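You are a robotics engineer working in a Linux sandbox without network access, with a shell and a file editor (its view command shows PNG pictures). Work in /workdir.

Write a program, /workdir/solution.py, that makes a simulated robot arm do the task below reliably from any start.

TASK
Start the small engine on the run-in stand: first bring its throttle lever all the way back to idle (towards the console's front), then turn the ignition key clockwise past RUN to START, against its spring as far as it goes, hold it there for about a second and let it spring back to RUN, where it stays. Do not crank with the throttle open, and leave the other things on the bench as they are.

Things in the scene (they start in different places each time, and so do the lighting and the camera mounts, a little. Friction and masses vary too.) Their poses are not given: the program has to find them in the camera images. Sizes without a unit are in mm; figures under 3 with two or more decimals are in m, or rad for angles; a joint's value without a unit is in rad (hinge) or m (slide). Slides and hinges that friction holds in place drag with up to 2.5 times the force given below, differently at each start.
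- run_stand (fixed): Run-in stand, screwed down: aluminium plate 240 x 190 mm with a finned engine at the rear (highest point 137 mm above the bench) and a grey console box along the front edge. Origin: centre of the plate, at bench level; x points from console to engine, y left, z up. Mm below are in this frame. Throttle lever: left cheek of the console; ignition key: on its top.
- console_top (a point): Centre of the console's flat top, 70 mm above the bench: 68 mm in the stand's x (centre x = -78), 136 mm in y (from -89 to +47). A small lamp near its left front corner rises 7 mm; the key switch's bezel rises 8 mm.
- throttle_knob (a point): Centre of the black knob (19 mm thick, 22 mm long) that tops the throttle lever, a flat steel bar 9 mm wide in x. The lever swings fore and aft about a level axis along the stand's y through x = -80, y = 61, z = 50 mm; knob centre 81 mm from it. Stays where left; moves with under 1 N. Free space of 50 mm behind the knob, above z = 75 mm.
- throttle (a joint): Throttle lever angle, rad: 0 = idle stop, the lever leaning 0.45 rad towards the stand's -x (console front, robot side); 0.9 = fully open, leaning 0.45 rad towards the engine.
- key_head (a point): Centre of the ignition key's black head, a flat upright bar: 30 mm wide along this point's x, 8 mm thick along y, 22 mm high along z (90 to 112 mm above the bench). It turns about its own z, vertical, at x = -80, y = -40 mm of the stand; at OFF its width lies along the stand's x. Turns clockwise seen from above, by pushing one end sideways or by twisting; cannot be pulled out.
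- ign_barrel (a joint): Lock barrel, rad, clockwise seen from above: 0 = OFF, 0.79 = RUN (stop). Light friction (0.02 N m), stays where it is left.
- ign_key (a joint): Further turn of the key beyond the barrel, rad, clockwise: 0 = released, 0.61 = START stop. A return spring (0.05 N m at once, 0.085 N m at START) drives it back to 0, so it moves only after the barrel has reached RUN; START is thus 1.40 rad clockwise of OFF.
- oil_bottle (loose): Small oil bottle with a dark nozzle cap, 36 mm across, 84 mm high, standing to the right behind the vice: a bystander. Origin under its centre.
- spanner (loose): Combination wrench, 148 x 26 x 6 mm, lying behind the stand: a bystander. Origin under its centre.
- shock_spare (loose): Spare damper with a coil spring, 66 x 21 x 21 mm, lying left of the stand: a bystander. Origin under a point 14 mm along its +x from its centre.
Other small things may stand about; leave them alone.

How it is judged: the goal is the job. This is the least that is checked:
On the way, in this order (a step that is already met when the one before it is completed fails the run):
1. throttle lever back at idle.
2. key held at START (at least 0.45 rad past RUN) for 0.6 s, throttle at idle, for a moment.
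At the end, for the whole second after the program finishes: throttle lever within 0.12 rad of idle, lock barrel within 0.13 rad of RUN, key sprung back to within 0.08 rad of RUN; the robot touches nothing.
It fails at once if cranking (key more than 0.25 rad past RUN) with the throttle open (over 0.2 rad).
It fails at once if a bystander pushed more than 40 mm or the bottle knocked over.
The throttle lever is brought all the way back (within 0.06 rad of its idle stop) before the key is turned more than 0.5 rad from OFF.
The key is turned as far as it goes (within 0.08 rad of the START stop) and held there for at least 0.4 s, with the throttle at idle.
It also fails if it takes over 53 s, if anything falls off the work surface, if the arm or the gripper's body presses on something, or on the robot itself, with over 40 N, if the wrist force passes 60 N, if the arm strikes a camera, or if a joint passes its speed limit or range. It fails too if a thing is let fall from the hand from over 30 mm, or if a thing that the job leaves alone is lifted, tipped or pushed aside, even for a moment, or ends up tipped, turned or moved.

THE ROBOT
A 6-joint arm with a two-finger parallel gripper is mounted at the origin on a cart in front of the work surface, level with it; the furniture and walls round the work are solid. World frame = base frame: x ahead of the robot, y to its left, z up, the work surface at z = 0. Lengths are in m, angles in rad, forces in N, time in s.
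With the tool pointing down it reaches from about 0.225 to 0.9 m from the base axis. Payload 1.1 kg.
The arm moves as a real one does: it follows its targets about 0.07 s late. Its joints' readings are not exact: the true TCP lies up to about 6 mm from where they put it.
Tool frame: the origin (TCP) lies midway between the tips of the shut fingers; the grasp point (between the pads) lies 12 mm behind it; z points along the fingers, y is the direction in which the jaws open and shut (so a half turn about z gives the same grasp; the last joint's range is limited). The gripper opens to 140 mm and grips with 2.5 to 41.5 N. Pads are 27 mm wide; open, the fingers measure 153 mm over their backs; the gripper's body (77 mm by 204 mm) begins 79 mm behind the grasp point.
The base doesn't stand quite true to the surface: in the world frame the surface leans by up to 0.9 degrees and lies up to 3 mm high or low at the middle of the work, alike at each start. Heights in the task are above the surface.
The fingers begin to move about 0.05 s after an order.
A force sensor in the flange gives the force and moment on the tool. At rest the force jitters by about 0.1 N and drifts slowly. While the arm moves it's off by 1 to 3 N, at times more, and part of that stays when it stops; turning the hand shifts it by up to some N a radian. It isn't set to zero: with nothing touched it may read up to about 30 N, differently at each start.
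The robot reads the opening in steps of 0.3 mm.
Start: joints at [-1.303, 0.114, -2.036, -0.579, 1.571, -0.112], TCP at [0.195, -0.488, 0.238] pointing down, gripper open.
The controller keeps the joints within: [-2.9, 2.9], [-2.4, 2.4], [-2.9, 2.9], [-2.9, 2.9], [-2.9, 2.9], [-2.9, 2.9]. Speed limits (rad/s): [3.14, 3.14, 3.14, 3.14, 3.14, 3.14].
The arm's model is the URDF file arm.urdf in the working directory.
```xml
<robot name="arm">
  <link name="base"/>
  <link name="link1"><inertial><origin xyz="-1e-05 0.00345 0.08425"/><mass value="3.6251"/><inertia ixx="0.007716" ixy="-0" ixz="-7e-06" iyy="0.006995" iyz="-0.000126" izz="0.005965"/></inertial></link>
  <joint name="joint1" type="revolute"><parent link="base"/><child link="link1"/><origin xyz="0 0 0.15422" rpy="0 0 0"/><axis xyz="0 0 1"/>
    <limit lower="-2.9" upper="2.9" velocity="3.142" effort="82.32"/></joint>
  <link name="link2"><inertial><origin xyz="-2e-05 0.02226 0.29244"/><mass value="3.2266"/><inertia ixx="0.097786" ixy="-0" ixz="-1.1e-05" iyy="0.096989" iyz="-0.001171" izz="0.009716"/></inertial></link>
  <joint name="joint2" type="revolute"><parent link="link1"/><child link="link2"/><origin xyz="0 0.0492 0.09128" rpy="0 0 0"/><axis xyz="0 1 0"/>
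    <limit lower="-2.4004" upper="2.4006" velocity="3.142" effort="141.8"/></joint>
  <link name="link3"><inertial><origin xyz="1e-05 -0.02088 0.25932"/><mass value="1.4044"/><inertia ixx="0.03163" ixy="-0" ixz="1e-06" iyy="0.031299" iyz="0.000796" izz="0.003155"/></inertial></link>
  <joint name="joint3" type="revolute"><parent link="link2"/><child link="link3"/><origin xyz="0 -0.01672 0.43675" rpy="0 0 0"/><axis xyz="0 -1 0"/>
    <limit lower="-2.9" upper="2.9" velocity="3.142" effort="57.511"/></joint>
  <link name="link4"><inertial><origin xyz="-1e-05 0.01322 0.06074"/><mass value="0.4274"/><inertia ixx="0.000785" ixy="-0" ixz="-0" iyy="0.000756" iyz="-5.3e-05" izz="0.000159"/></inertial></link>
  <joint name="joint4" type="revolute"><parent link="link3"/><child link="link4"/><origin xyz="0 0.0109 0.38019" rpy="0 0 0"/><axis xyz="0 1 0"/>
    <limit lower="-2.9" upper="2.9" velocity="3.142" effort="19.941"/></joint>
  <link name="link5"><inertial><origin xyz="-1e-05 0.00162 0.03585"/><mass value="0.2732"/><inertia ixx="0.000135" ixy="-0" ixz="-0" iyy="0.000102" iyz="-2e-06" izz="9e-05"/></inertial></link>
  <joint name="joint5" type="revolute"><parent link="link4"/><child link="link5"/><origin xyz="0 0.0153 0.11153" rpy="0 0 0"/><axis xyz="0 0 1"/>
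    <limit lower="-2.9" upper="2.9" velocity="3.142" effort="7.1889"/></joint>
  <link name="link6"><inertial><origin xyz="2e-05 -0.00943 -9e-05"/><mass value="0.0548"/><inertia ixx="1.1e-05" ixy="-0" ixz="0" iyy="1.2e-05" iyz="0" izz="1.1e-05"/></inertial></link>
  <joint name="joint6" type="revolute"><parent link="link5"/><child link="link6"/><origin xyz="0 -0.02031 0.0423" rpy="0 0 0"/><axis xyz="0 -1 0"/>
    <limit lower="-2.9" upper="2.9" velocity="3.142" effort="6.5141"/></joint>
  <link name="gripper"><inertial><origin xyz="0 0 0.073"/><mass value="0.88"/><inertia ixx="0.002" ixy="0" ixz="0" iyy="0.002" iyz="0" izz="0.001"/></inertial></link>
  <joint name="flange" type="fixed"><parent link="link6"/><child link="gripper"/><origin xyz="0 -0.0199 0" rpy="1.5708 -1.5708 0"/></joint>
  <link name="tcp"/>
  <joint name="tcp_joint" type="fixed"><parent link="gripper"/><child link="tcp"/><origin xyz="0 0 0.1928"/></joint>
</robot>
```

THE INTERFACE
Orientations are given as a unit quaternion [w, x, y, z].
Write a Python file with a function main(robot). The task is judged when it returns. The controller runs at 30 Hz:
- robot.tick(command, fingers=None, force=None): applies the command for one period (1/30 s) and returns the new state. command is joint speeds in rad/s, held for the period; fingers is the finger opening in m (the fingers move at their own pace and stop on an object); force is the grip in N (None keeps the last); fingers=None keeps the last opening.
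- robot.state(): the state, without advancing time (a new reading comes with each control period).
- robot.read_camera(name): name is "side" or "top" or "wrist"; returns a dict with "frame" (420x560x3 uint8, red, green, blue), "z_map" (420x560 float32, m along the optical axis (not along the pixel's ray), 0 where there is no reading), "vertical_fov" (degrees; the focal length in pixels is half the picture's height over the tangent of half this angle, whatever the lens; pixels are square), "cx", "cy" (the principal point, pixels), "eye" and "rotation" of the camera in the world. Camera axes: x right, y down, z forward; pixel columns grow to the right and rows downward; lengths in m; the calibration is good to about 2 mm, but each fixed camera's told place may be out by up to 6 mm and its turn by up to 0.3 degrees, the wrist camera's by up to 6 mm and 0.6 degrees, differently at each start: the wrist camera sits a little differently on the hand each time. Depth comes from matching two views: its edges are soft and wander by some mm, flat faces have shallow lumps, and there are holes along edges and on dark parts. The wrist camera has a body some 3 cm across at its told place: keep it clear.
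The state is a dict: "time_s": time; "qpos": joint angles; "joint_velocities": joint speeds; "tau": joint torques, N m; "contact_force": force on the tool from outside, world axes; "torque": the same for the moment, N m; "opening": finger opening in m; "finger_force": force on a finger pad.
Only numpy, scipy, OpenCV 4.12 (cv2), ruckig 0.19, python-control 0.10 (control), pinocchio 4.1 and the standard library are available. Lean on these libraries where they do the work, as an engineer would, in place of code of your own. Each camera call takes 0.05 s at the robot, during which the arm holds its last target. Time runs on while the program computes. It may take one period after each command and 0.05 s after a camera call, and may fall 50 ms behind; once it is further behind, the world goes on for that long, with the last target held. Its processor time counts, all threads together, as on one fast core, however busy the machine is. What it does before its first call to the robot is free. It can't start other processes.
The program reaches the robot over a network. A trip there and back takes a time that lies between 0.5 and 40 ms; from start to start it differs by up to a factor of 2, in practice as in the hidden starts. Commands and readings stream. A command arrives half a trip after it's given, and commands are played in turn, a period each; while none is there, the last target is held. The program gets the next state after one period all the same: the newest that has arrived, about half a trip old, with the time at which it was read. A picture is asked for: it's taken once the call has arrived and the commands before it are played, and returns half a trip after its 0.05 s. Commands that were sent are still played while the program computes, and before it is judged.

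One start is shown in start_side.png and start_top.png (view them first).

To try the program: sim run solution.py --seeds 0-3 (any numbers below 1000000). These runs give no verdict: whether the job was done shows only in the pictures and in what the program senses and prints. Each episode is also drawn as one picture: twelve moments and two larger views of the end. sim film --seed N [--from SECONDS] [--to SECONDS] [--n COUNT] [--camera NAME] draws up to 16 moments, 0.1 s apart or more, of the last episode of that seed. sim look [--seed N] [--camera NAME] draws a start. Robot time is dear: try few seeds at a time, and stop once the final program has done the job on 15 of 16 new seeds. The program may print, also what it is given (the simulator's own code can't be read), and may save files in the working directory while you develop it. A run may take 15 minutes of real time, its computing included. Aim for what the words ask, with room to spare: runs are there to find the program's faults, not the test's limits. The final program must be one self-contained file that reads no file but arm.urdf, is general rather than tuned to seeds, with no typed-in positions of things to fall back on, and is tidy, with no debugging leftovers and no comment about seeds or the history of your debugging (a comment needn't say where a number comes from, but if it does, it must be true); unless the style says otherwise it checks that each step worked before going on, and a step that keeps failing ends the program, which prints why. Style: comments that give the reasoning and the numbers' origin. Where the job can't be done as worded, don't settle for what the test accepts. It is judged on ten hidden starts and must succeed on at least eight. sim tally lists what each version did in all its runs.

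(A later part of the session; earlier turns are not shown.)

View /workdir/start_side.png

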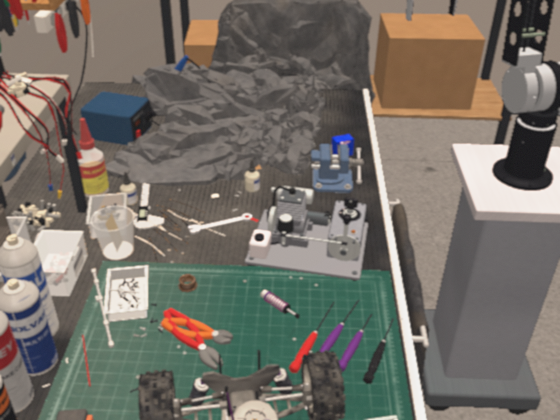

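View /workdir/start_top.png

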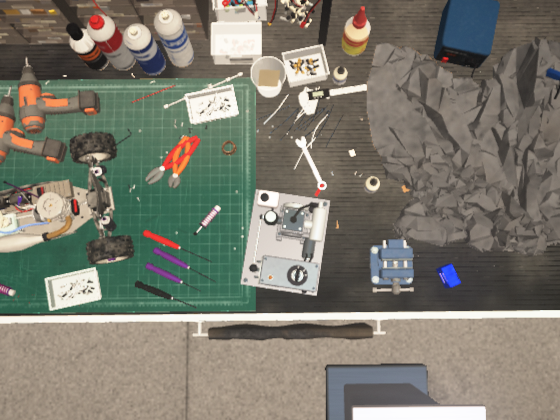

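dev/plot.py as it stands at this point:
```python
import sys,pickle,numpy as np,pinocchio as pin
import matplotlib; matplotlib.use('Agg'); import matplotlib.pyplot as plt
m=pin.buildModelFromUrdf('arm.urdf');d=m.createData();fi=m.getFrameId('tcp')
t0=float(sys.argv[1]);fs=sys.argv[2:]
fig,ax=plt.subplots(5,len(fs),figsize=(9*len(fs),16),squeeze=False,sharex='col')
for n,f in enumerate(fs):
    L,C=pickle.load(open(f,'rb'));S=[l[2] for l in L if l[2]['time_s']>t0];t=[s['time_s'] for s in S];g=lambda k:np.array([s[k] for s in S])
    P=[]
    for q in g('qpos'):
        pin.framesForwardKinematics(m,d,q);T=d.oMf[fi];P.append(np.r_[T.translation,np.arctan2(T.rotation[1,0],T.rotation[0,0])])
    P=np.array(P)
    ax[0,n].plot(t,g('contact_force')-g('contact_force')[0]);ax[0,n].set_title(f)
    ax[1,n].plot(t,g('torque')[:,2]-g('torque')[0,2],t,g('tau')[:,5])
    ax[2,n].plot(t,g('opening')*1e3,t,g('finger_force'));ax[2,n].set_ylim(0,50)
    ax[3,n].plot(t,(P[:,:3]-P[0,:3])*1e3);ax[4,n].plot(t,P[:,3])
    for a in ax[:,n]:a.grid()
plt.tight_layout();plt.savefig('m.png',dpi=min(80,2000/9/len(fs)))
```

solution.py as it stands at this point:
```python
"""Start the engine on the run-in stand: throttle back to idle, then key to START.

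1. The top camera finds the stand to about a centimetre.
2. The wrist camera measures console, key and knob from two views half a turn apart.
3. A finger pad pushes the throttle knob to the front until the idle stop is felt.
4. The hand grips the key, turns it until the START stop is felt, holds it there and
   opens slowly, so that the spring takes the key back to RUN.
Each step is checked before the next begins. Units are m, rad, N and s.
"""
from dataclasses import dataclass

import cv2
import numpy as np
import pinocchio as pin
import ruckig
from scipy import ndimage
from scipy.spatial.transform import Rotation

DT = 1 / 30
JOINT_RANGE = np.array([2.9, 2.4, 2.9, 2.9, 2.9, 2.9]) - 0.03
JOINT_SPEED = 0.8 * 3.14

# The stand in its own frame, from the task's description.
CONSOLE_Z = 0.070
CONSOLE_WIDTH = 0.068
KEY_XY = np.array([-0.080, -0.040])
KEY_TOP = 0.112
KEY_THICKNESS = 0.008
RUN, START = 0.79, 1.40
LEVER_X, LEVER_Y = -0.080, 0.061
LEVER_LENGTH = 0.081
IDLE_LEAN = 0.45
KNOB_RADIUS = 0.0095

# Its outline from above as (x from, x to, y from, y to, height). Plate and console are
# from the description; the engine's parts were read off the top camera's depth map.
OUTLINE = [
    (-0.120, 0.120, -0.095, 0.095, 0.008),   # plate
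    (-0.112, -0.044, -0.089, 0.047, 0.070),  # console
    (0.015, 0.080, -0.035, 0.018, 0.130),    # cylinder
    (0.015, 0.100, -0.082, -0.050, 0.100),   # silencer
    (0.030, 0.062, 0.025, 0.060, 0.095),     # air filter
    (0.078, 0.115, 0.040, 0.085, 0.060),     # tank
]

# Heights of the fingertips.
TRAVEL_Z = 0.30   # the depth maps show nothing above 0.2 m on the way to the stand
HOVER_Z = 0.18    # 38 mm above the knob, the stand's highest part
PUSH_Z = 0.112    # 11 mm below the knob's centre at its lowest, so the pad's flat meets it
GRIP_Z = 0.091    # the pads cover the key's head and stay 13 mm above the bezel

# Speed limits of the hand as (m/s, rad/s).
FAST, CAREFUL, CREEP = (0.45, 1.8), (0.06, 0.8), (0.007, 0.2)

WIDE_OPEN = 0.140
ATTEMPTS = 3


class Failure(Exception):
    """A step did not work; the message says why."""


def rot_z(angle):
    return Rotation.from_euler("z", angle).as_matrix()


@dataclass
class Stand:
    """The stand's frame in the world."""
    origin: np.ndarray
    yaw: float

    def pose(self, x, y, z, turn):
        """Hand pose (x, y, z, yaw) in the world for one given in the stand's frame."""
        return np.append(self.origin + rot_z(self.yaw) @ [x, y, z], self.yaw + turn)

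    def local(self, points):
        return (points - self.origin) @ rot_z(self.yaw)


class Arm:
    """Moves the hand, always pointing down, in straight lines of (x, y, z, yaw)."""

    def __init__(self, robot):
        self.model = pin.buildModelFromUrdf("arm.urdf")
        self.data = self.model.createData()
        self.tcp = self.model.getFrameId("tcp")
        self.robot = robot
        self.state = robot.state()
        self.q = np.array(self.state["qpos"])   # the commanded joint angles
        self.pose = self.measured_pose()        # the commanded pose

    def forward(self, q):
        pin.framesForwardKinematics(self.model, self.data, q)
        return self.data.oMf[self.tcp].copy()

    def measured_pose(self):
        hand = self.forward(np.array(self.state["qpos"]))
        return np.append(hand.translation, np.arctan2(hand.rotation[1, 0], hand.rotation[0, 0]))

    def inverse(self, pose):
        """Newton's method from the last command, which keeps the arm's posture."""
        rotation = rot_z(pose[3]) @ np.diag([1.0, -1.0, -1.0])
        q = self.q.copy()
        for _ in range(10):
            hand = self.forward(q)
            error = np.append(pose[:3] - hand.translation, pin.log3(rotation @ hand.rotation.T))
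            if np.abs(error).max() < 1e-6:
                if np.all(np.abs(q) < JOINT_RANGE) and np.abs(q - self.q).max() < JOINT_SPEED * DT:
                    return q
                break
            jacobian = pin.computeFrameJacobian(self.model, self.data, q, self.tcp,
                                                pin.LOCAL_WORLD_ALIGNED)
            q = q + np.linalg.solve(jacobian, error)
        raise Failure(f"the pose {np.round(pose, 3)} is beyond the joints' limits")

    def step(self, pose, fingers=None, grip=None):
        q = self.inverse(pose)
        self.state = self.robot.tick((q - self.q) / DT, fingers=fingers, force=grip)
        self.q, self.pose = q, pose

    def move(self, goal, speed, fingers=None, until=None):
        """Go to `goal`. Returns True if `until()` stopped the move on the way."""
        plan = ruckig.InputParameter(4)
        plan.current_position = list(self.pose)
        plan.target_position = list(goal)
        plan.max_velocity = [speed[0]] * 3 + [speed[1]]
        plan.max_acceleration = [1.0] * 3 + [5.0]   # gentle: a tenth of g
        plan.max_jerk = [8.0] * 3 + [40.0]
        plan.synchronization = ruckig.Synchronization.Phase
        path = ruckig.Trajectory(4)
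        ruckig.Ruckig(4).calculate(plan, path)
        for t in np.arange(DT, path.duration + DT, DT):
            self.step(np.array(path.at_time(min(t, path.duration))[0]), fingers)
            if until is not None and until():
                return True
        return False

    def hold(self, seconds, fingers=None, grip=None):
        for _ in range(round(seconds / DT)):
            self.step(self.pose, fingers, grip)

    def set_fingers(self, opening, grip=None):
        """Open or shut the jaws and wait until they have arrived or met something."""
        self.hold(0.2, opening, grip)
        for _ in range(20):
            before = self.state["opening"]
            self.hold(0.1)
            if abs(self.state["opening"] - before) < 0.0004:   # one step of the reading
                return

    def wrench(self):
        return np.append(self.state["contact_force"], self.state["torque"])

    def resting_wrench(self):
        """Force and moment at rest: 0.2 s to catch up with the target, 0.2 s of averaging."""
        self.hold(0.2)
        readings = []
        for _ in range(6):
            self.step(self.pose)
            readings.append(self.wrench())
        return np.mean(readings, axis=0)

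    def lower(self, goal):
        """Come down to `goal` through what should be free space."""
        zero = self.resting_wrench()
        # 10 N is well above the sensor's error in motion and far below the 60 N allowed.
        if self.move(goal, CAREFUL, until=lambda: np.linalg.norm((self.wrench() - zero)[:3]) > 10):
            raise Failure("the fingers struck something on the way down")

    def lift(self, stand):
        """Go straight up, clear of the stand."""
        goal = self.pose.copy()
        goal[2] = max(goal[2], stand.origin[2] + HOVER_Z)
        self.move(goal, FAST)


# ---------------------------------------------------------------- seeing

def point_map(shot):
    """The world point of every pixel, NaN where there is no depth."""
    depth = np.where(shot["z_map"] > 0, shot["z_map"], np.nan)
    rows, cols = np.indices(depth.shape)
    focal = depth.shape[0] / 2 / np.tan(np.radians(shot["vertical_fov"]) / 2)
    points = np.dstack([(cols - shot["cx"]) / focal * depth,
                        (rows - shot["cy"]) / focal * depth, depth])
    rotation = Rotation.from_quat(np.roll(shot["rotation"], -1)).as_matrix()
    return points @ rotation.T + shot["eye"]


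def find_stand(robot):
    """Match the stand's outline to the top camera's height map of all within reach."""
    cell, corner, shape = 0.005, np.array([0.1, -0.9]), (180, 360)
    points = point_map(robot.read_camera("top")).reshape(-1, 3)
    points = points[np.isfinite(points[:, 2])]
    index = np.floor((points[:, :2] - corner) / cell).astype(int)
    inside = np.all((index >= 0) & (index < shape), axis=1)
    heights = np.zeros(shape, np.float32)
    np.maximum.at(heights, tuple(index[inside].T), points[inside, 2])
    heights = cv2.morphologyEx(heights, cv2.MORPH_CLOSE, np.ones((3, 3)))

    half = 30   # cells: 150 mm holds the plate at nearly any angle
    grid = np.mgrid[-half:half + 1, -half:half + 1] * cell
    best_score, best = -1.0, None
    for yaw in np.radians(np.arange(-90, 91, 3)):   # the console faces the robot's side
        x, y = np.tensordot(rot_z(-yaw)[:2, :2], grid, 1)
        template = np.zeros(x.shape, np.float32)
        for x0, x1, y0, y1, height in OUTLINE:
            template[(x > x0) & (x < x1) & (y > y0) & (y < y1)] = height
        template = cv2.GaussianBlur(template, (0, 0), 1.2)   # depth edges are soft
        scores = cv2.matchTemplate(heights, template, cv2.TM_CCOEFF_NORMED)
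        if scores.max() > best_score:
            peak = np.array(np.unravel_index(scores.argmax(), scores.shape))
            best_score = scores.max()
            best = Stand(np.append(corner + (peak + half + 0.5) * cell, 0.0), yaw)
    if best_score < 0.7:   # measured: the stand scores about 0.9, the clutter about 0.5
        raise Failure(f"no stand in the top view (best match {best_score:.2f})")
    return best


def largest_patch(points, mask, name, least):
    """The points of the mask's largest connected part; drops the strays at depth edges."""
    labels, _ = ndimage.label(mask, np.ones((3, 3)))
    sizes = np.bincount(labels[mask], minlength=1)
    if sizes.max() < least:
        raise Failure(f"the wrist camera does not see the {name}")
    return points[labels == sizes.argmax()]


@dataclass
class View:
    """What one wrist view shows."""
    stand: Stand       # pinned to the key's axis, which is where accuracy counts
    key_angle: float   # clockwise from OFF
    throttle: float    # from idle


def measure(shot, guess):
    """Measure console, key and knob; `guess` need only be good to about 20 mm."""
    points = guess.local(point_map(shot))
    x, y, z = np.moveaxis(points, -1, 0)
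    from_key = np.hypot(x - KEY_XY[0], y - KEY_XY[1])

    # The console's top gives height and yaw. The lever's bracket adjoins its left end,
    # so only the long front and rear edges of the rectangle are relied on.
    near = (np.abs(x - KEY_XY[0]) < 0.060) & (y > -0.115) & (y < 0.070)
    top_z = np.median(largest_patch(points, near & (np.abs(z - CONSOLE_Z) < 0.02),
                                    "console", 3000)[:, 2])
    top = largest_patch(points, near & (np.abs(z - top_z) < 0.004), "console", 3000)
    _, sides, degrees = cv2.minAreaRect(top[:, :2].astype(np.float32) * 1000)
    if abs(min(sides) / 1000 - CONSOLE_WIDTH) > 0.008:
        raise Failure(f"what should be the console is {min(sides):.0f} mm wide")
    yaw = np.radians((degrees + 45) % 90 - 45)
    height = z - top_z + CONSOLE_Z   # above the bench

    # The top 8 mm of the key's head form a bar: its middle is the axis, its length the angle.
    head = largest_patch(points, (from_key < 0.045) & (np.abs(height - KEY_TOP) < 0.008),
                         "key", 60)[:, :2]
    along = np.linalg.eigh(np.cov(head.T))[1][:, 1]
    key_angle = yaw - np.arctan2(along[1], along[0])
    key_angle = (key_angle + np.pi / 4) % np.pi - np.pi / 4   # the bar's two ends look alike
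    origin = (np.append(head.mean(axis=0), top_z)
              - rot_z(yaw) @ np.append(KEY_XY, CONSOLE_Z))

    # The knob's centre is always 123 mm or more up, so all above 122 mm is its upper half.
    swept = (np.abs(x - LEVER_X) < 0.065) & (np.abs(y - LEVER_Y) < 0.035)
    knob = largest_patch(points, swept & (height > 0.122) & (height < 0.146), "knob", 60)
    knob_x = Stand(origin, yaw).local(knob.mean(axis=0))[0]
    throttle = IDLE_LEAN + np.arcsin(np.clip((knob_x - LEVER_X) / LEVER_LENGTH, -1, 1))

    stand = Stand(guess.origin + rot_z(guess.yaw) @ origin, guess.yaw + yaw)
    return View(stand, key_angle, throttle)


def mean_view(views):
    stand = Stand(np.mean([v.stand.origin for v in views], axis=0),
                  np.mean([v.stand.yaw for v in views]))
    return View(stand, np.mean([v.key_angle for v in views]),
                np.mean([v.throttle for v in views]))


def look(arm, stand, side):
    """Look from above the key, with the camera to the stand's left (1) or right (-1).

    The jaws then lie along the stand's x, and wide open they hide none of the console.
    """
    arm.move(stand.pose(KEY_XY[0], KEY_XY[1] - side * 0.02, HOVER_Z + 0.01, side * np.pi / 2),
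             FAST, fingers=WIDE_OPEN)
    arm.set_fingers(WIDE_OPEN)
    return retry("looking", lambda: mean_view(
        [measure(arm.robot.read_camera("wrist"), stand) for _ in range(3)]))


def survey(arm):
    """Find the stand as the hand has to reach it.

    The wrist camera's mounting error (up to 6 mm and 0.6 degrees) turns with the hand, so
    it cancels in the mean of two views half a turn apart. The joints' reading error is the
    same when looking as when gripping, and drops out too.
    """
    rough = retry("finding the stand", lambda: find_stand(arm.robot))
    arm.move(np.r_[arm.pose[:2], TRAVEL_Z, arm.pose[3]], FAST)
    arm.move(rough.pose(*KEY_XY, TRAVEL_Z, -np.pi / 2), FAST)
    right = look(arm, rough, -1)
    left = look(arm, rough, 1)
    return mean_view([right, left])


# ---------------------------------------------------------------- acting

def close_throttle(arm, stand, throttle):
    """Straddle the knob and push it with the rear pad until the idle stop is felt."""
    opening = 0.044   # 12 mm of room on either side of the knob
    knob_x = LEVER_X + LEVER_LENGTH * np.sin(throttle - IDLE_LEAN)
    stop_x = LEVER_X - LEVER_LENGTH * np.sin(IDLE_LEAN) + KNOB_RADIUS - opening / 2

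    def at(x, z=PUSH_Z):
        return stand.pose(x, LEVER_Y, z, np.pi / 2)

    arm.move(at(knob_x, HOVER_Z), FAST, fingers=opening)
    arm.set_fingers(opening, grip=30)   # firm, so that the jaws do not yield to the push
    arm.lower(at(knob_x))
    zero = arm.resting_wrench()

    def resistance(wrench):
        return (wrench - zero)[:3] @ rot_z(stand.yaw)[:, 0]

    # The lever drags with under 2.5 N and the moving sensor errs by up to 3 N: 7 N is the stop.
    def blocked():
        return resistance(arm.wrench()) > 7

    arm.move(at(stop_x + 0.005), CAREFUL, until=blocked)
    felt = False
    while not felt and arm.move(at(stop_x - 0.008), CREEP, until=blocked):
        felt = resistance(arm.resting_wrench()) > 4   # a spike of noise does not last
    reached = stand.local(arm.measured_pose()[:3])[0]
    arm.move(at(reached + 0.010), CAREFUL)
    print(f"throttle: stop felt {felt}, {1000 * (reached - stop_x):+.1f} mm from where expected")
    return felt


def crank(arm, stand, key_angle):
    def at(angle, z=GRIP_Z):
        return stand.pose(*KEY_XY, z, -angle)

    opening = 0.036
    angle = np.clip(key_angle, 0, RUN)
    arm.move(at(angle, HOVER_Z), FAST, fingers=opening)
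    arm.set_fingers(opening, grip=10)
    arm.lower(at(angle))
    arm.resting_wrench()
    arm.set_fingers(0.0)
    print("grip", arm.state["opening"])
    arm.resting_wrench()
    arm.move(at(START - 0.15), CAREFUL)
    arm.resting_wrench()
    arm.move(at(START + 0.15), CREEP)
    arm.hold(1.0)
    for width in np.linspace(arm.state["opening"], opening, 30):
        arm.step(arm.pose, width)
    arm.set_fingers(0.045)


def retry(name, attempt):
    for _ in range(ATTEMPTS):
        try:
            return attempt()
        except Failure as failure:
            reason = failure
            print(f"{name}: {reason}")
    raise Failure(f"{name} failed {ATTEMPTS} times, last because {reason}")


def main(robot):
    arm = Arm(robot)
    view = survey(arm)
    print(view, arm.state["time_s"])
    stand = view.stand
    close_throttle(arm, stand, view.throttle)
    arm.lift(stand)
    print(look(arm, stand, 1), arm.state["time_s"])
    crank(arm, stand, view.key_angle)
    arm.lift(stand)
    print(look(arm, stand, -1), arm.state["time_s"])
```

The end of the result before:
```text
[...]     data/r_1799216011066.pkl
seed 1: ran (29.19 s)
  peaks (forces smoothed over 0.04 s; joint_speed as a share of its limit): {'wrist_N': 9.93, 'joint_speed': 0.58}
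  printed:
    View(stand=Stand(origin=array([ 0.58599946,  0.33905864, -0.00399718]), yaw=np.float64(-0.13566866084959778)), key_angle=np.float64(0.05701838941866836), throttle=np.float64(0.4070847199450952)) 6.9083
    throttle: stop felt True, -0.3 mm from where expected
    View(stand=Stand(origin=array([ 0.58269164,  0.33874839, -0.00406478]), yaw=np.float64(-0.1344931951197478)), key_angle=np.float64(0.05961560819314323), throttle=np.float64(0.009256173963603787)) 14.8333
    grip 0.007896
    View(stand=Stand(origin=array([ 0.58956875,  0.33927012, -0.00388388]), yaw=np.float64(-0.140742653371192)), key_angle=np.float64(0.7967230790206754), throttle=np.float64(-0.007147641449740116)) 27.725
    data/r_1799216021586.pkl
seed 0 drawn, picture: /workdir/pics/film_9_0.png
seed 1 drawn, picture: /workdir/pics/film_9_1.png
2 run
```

```bash
cd /workdir; python3 dev/plot.py 8 data/r_1799216011066.pkl data/r_1799216021586.pkl
```

View /workdir/m.png

View /workdir/pics/film_9_0.png

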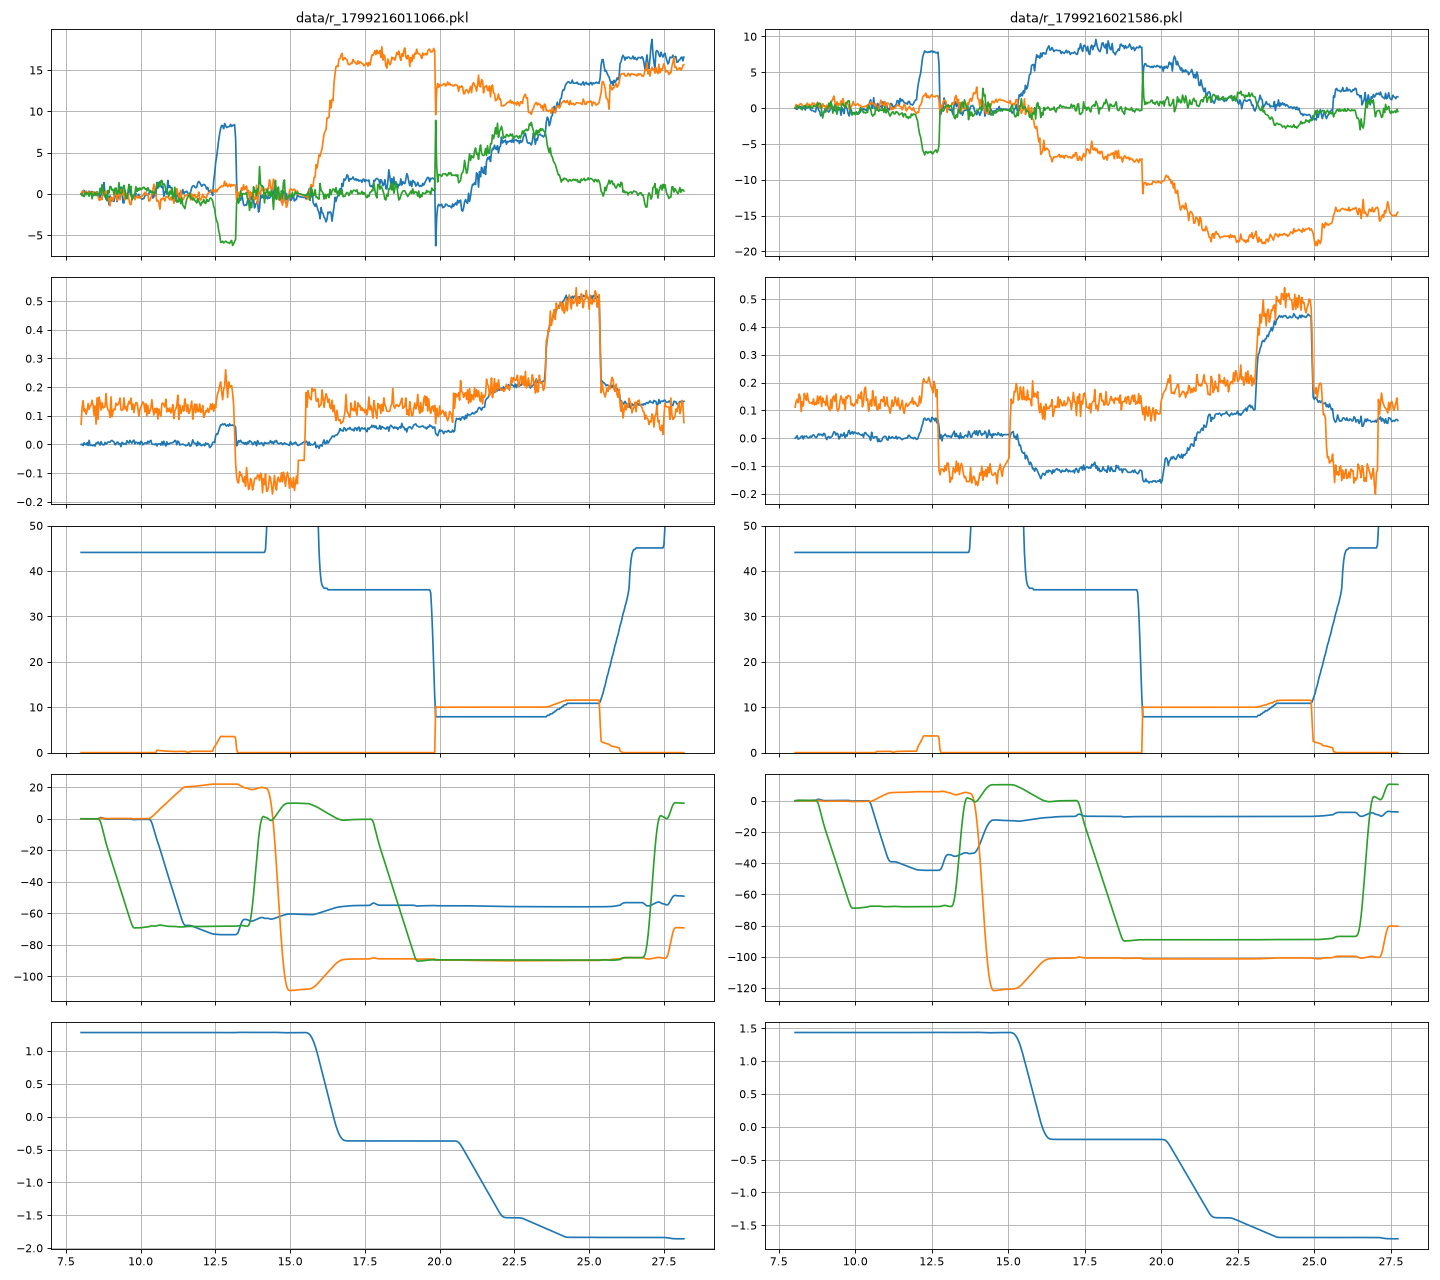

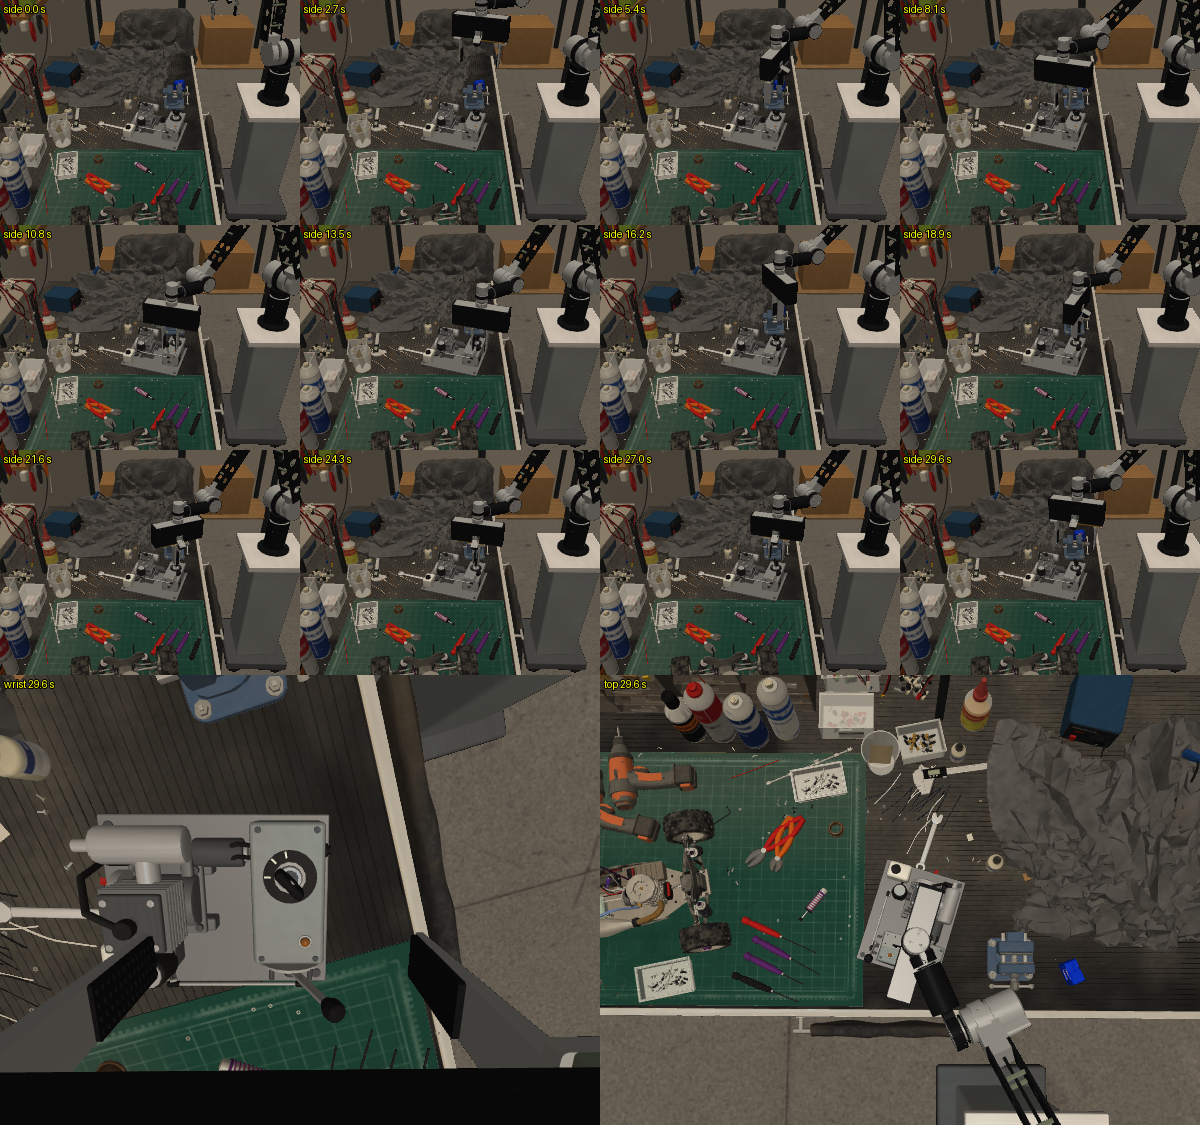

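```bash
cd /workdir; python3 - <<'E'
s=open('solution.py').read()
a=s.index('    # The console\'s top gives height and yaw.');b=s.index("    # The knob's centre is always")
s=s[:a]+'''    # The console's top is the reference for heights, which takes out the camera's depth error.
    near = (np.abs(x - KEY_XY[0]) < 0.060) & (np.abs(y - KEY_XY[1]) < 0.070)
    top_z = np.median(largest_patch(points, near & (np.abs(z - CONSOLE_Z) < 0.02),
                                    "console", 3000)[:, 2])
    height = z - top_z + CONSOLE_Z   # above the bench

    # The top 8 mm of the key's head form a bar whose middle is the key's axis.
    head = largest_patch(points, (from_key < 0.045) & (np.abs(height - KEY_TOP) < 0.008),
                         "key", 60)[:, :2]
    axis = head.mean(axis=0)

    # The console's long edges give the yaw. Its left end, 87 mm from the key, is left out:
    # the lever's bracket and rod adjoin it at the same height.
    flat = near & (np.abs(z - top_z) < 0.004) & (y < axis[1] + 0.070)
    top = largest_patch(points, flat, "console", 3000)
    _, sides, degrees = cv2.minAreaRect(top[:, :2].astype(np.float32) * 1000)
    if abs(min(sides) / 1000 - CONSOLE_WIDTH) > 0.008:
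        raise Failure(f"what should be the console is {min(sides):.0f} mm wide")
    yaw = np.radians((degrees + 45) % 90 - 45)
    origin = np.append(axis, top_z) - rot_z(yaw) @ np.append(KEY_XY, CONSOLE_Z)

    along = np.linalg.eigh(np.cov(head.T))[1][:, 1]
    key_angle = yaw - np.arctan2(along[1], along[0])
    key_angle = (key_angle + np.pi / 4) % np.pi - np.pi / 4   # the bar's two ends look alike

'''+s[b:]
s=s.replace("# The knob's centre is always 123 mm or more up, so all above 122 mm is its upper half.",
"# The knob's centre is 123 to 131 mm up, so what lies above 122 mm is the knob's dome.")
s=s.replace('''WIDE_OPEN = 0.140
ATTEMPTS = 3
''','''WIDE_OPEN = 0.140
LOOK_ATTEMPTS = 3
WORK_ATTEMPTS = 2   # a second try at a step fits in the 53 s allowed
''')
s=s.replace('''def rot_z(angle):''','''def retry(attempt):
    """Repeat a measurement that may be spoilt by one bad picture."""
    for _ in range(LOOK_ATTEMPTS - 1):
        try:
            return attempt()
        except Failure as failure:
            print(f"looking again: {failure}")
    return attempt()


def rot_z(angle):''')
s=s.replace('''    def wrench(self):
''','''    def ease_fingers(self, opening, seconds):
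        """Move the jaws evenly over `seconds`; left to their own pace they snap."""
        for width in np.linspace(self.state["opening"], opening, round(seconds / DT)):
            self.step(self.pose, width)
        self.set_fingers(opening)

    def wrench(self):
        """Force and moment. The zero shifts as the hand turns: compare only nearby readings."""
''')
a=s.index('    return retry("looking"')
s=s[:a]+'''    # Three pictures, to average the depth noise.
    return mean_view([retry(lambda: measure(arm.robot.read_camera("wrist"), stand))
                      for _ in range(3)])


def survey(arm, guess):
    """Measure the stand as the hand has to reach it.

    The wrist camera's mounting error (up to 6 mm and 0.6 degrees) turns with the hand, so
    it cancels in the mean of two views half a turn apart. The joints' reading error is much
    the same when looking as when gripping, and drops out too.
    """
    return mean_view([look(arm, guess, RIGHT), look(arm, guess, LEFT)])


# ---------------------------------------------------------------- acting

def close_throttle(arm, view):
    """Straddle the knob and push it with the rear pad until the idle stop is felt."""
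    stand = view.stand
    opening = 0.044   # 12 mm of room on either side of the knob
    knob_x = LEVER_X + LEVER_LENGTH * np.sin(view.throttle - IDLE_LEAN)
    stop_x = LEVER_X - LEVER_LENGTH * np.sin(IDLE_LEAN) + KNOB_RADIUS - opening / 2

    def at(x, z=PUSH_Z):
        return stand.pose(x, LEVER_Y, z, np.pi / 2)

    arm.move(at(knob_x, HOVER_Z), FAST, fingers=opening)
    arm.set_fingers(opening, grip=30)   # firm, so that the jaws do not yield to the push
    arm.lower(at(knob_x))
    zero = arm.resting_wrench()

    def resistance(wrench):
        return (wrench - zero)[:3] @ rot_z(stand.yaw)[:, 0]

    def blocked():
        # The lever drags with under 2.5 N and the moving sensor errs by about 3 N.
        return resistance(arm.wrench()) > 7

    # Creep over the last 5 mm, and at most 8 mm past where the stop is expected.
    arm.move(at(stop_x + 0.005), CAREFUL, until=blocked)
    felt = False
    while not felt and arm.move(at(stop_x - 0.008), CREEP, until=blocked):
        felt = resistance(arm.resting_wrench()) > 4   # a spike of noise would not last

    # Centre the jaws on the knob again, so that rising does not drag the lever.
    reached = stand.local(arm.pose[:3])[0]
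    arm.move(at(reached + opening / 2 - KNOB_RADIUS), CAREFUL)
    if not felt:
        raise Failure("the idle stop was not felt")
    arm.lift(stand)

    throttle = look(arm, stand, LEFT).throttle
    if throttle > 0.05:   # 0.06 counts as all the way back
        raise Failure(f"the lever is still {throttle:.2f} rad from idle")
    print(f"throttle: {view.throttle:.2f} -> {throttle:.2f} rad, "
          f"stop felt {1000 * (reached - stop_x):+.1f} mm from where expected")


def turn_to_start(arm, at):
    """Shut the jaws on the key, turn it against the START stop and hold it there.

    The 10 N grip acts as a slipping clutch. Over the 27 mm pads it carries 0.27 N m, three
    times what the spring needs; at the stop the key prises the jaws apart instead, which
    both protects the lock and shows that the stop is reached.
    """
    arm.ease_fingers(0.0, 0.7)
    gripped = arm.state["opening"]
    if abs(gripped - KEY_THICKNESS) > 0.002:
        raise Failure(f"the jaws shut to {1000 * gripped:.1f} mm, which is not the key")

    def prised():
        # 1 mm over the pads' width is about 0.04 rad of the hand turning without the key.
        return arm.state["opening"] > gripped + 0.001

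    # The stand's yaw is known to a few hundredths of a radian; 0.15 short is safely before.
    if arm.move(at(START - 0.15), CAREFUL, until=prised):
        raise Failure("the key jammed before START")
    zero = arm.resting_wrench()
    if not arm.move(at(START + 0.20), CREEP, until=prised):
        raise Failure("the START stop was not felt")

    # 0.4 s of measuring and 0.5 s more: with the lag of the jaws, about a second at the stop.
    # The stop adds about 0.3 N m (measured), the spring under 0.01 N m over the last bit.
    moment = (arm.resting_wrench() - zero)[5]
    arm.hold(0.5)
    if moment < 0.1 or not prised():
        raise Failure("the key did not stay against the START stop")
    return moment


def crank(arm, view):
    """Turn the key to START, hold it and let the spring take it back to RUN."""
    stand = view.stand
    opening = 0.044   # clears the key at any angle: its diagonal is 31 mm

    def at(angle, z=GRIP_Z):
        return stand.pose(*KEY_XY, z, -angle)

    angle = np.clip(view.key_angle, 0, RUN)
    arm.move(at(angle, HOVER_Z), FAST, fingers=opening)
    arm.set_fingers(opening, grip=10)
    arm.lower(at(angle))
    try:
        moment = turn_to_start(arm, at)
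        turned = stand.yaw - arm.pose[3]
    finally:
        # The key follows the slowly parting pads. A key that snapped back, or a hand that
        # turned back with it, could carry the barrel past RUN.
        arm.ease_fingers(opening, 1.0)
    arm.lift(stand)

    seen = look(arm, stand, RIGHT)
    if abs(seen.key_angle - RUN) > 0.10:   # 0.13 counts as at RUN
        raise Failure(f"the key came to rest at {seen.key_angle:.2f} rad, not at RUN")
    print(f"key: {view.key_angle:.2f} rad -> START (hand at {turned:.2f} rad, stop "
          f"{moment:.2f} N m) -> {seen.key_angle:.2f} rad; throttle {seen.throttle:.2f} rad")


def perform(name, step, arm, view):
    """Do a step, measuring afresh after a failure. Returns the view that it worked with."""
    for attempt in range(1, WORK_ATTEMPTS + 1):
        try:
            step(arm, view)
            return view
        except Failure as failure:
            print(f"{name}, attempt {attempt}: {failure}")
            arm.lift(view.stand)
        if attempt < WORK_ATTEMPTS:
            view = survey(arm, view.stand)
    raise Failure(f"{name} failed {WORK_ATTEMPTS} times")


def main(robot):
    arm = Arm(robot)
    try:
        rough = retry(lambda: find_stand(robot))
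        arm.move(np.r_[arm.pose[:2], TRAVEL_Z, arm.pose[3]], FAST)
        arm.move(rough.pose(*KEY_XY, TRAVEL_Z, RIGHT * np.pi / 2), FAST)
        view = survey(arm, rough)
        view = perform("closing the throttle", close_throttle, arm, view)
        perform("cranking", crank, arm, view)
        print("done: throttle at idle, key at RUN")
    except Failure as failure:
        print(f"stopped: {failure}")
'''
s=s.replace('WIDE_OPEN = 0.140\n','LEFT, RIGHT = 1, -1   # the side of the key from which the wrist camera looks\nWIDE_OPEN = 0.140\n')
s=s.replace("with the camera to the stand's left (1) or right (-1).","with the camera to the stand's LEFT or RIGHT.")
s=s.replace('''    def measured_pose(self):
        hand = self.forward(np.array(self.state["qpos"]))
        return np.append(hand.translation, np.arctan2(hand.rotation[1, 0], hand.rotation[0, 0]))

''','').replace('''        self.q = np.array(self.state["qpos"])   # the commanded joint angles
        self.pose = self.measured_pose()        # the commanded pose
''','''        # `q` and `pose` are what was last commanded; the arm follows about 0.07 s later.
        self.q = np.array(self.state["qpos"])
        hand = self.forward(self.q)
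        self.pose = np.append(hand.translation,
                              np.arctan2(hand.rotation[1, 0], hand.rotation[0, 0]))
''')
open('solution.py','w').write(s)
E
cat > dev/re.py <<'E'
import sys,glob,pickle; sys.path.insert(0,'.')
from solution import *
class R:
    def __init__(s,c): s.c=c
    def read_camera(s,n): return s.c
for f in sorted(glob.glob('data/r_*'))[int(sys.argv[1]):]:
    L,C=pickle.load(open(f,'rb'));st=find_stand(R(C[0][2]));V=[measure(c[2],st) for c in C[1:]]
    q=np.array([l[2]['qpos'] for l in L])
    print(f,st.origin.round(3),'yaw %.2f'%st.yaw,'j6 %.2f..%.2f'%(q[:,5].min(),q[:,5].max()))
    for n,v in (('yaw',[v.stand.yaw-st.yaw for v in V]),('key',[v.key_angle for v in V]),('thr',[v.throttle for v in V])): print('  ',n,' '.join('%6.3f'%x for x in v))
E
mv dev/re.py dev/replay.py; python3 dev/replay.py 0
cat solution.py dev/wrap.py > dev/logged.py; sim run dev/logged.py --seeds 2-5
```

```text
data/r_1799216011066.pkl [0.582 0.283 0.   ] yaw -0.37 j6 -0.91..2.36
   yaw  0.066  0.081  0.082  0.083  0.062  0.069  0.095  0.065  0.082  0.077  0.066  0.071
   key  0.095  0.083  0.065  0.081  0.068  0.063  0.085  0.071  0.030  0.839  0.759  0.796
   thr  0.761  0.787  0.790  0.813  0.785  0.788  0.018 -0.002  0.001 -0.003 -0.007  0.004
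data/r_1799216021586.pkl [0.588 0.348 0.   ] yaw -0.21 j6 -1.01..2.28
   yaw  0.061  0.063  0.067  0.075  0.071  0.058  0.073  0.070  0.082  0.065  0.059  0.073
   key  0.039  0.010  0.028  0.083  0.083  0.053  0.059  0.047  0.073  0.853  0.776  0.750
   thr  0.380  0.396  0.402  0.411  0.409  0.386  0.006  0.010  0.012 -0.019 -0.019  0.004
seed 2: ran (28.58 s)
  peaks (forces smoothed over 0.04 s; joint_speed as a share of its limit): {'wrist_N': 9.3, 'joint_speed': 0.58}
  printed:
    throttle: 0.50 -> -0.01 rad, stop felt -3.4 mm from where expected
    key: 0.02 rad -> START (hand at 1.48 rad, stop 0.28 N m) -> 0.77 rad; throttle -0.03 rad
    done: throttle at idle, key at RUN
    data/r_1799216176061.pkl
seed 3: ran (28.68 s)
  peaks (forces smoothed over 0.04 s; joint_speed as a share of its limit): {'wrist_N': 12.48, 'joint_speed': 0.58}
  printed:
    throttle: 0.73 -> 0.01 rad, stop felt -3.2 mm from where expected
    key: 0.07 rad -> START (hand at 1.48 rad, stop 0.27 N m) -> 0.81 rad; throttle -0.01 rad
    done: throttle at idle, key at RUN
    data/r_1799216187321.pkl
seed 4: ran (28.51 s)
  peaks (forces smoothed over 0.04 s; joint_speed as a share of its limit): {'wrist_N': 10.01, 'joint_speed': 0.59}
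  printed:
    throttle: 0.68 -> -0.01 rad, stop felt -2.5 mm from where expected
    key: 0.00 rad -> START (hand at 1.48 rad, stop 0.31 N m) -> 0.76 rad; throttle -0.01 rad
    done: throttle at idle, key at RUN
    data/r_1799216195484.pkl
seed 5: ran (28.25 s)
  peaks (forces smoothed over 0.04 s; joint_speed as a share of its limit): {'wrist_N': 7.99, 'joint_speed': 0.58}
  printed:
    throttle: 0.43 -> -0.01 rad, stop felt -2.5 mm from where expected
    key: 0.07 rad -> START (hand at 1.48 rad, stop 0.19 N m) -> 0.78 rad; throttle -0.00 rad
    done: throttle at idle, key at RUN
    data/r_1799216187254.pkl
seed 2 drawn, picture: /workdir/pics/film_13_2.png
seed 3 drawn, picture: /workdir/pics/film_13_3.png
seed 4 drawn, picture: /workdir/pics/film_13_4.png
seed 5 drawn, picture: /workdir/pics/film_13_5.png
4 run
```

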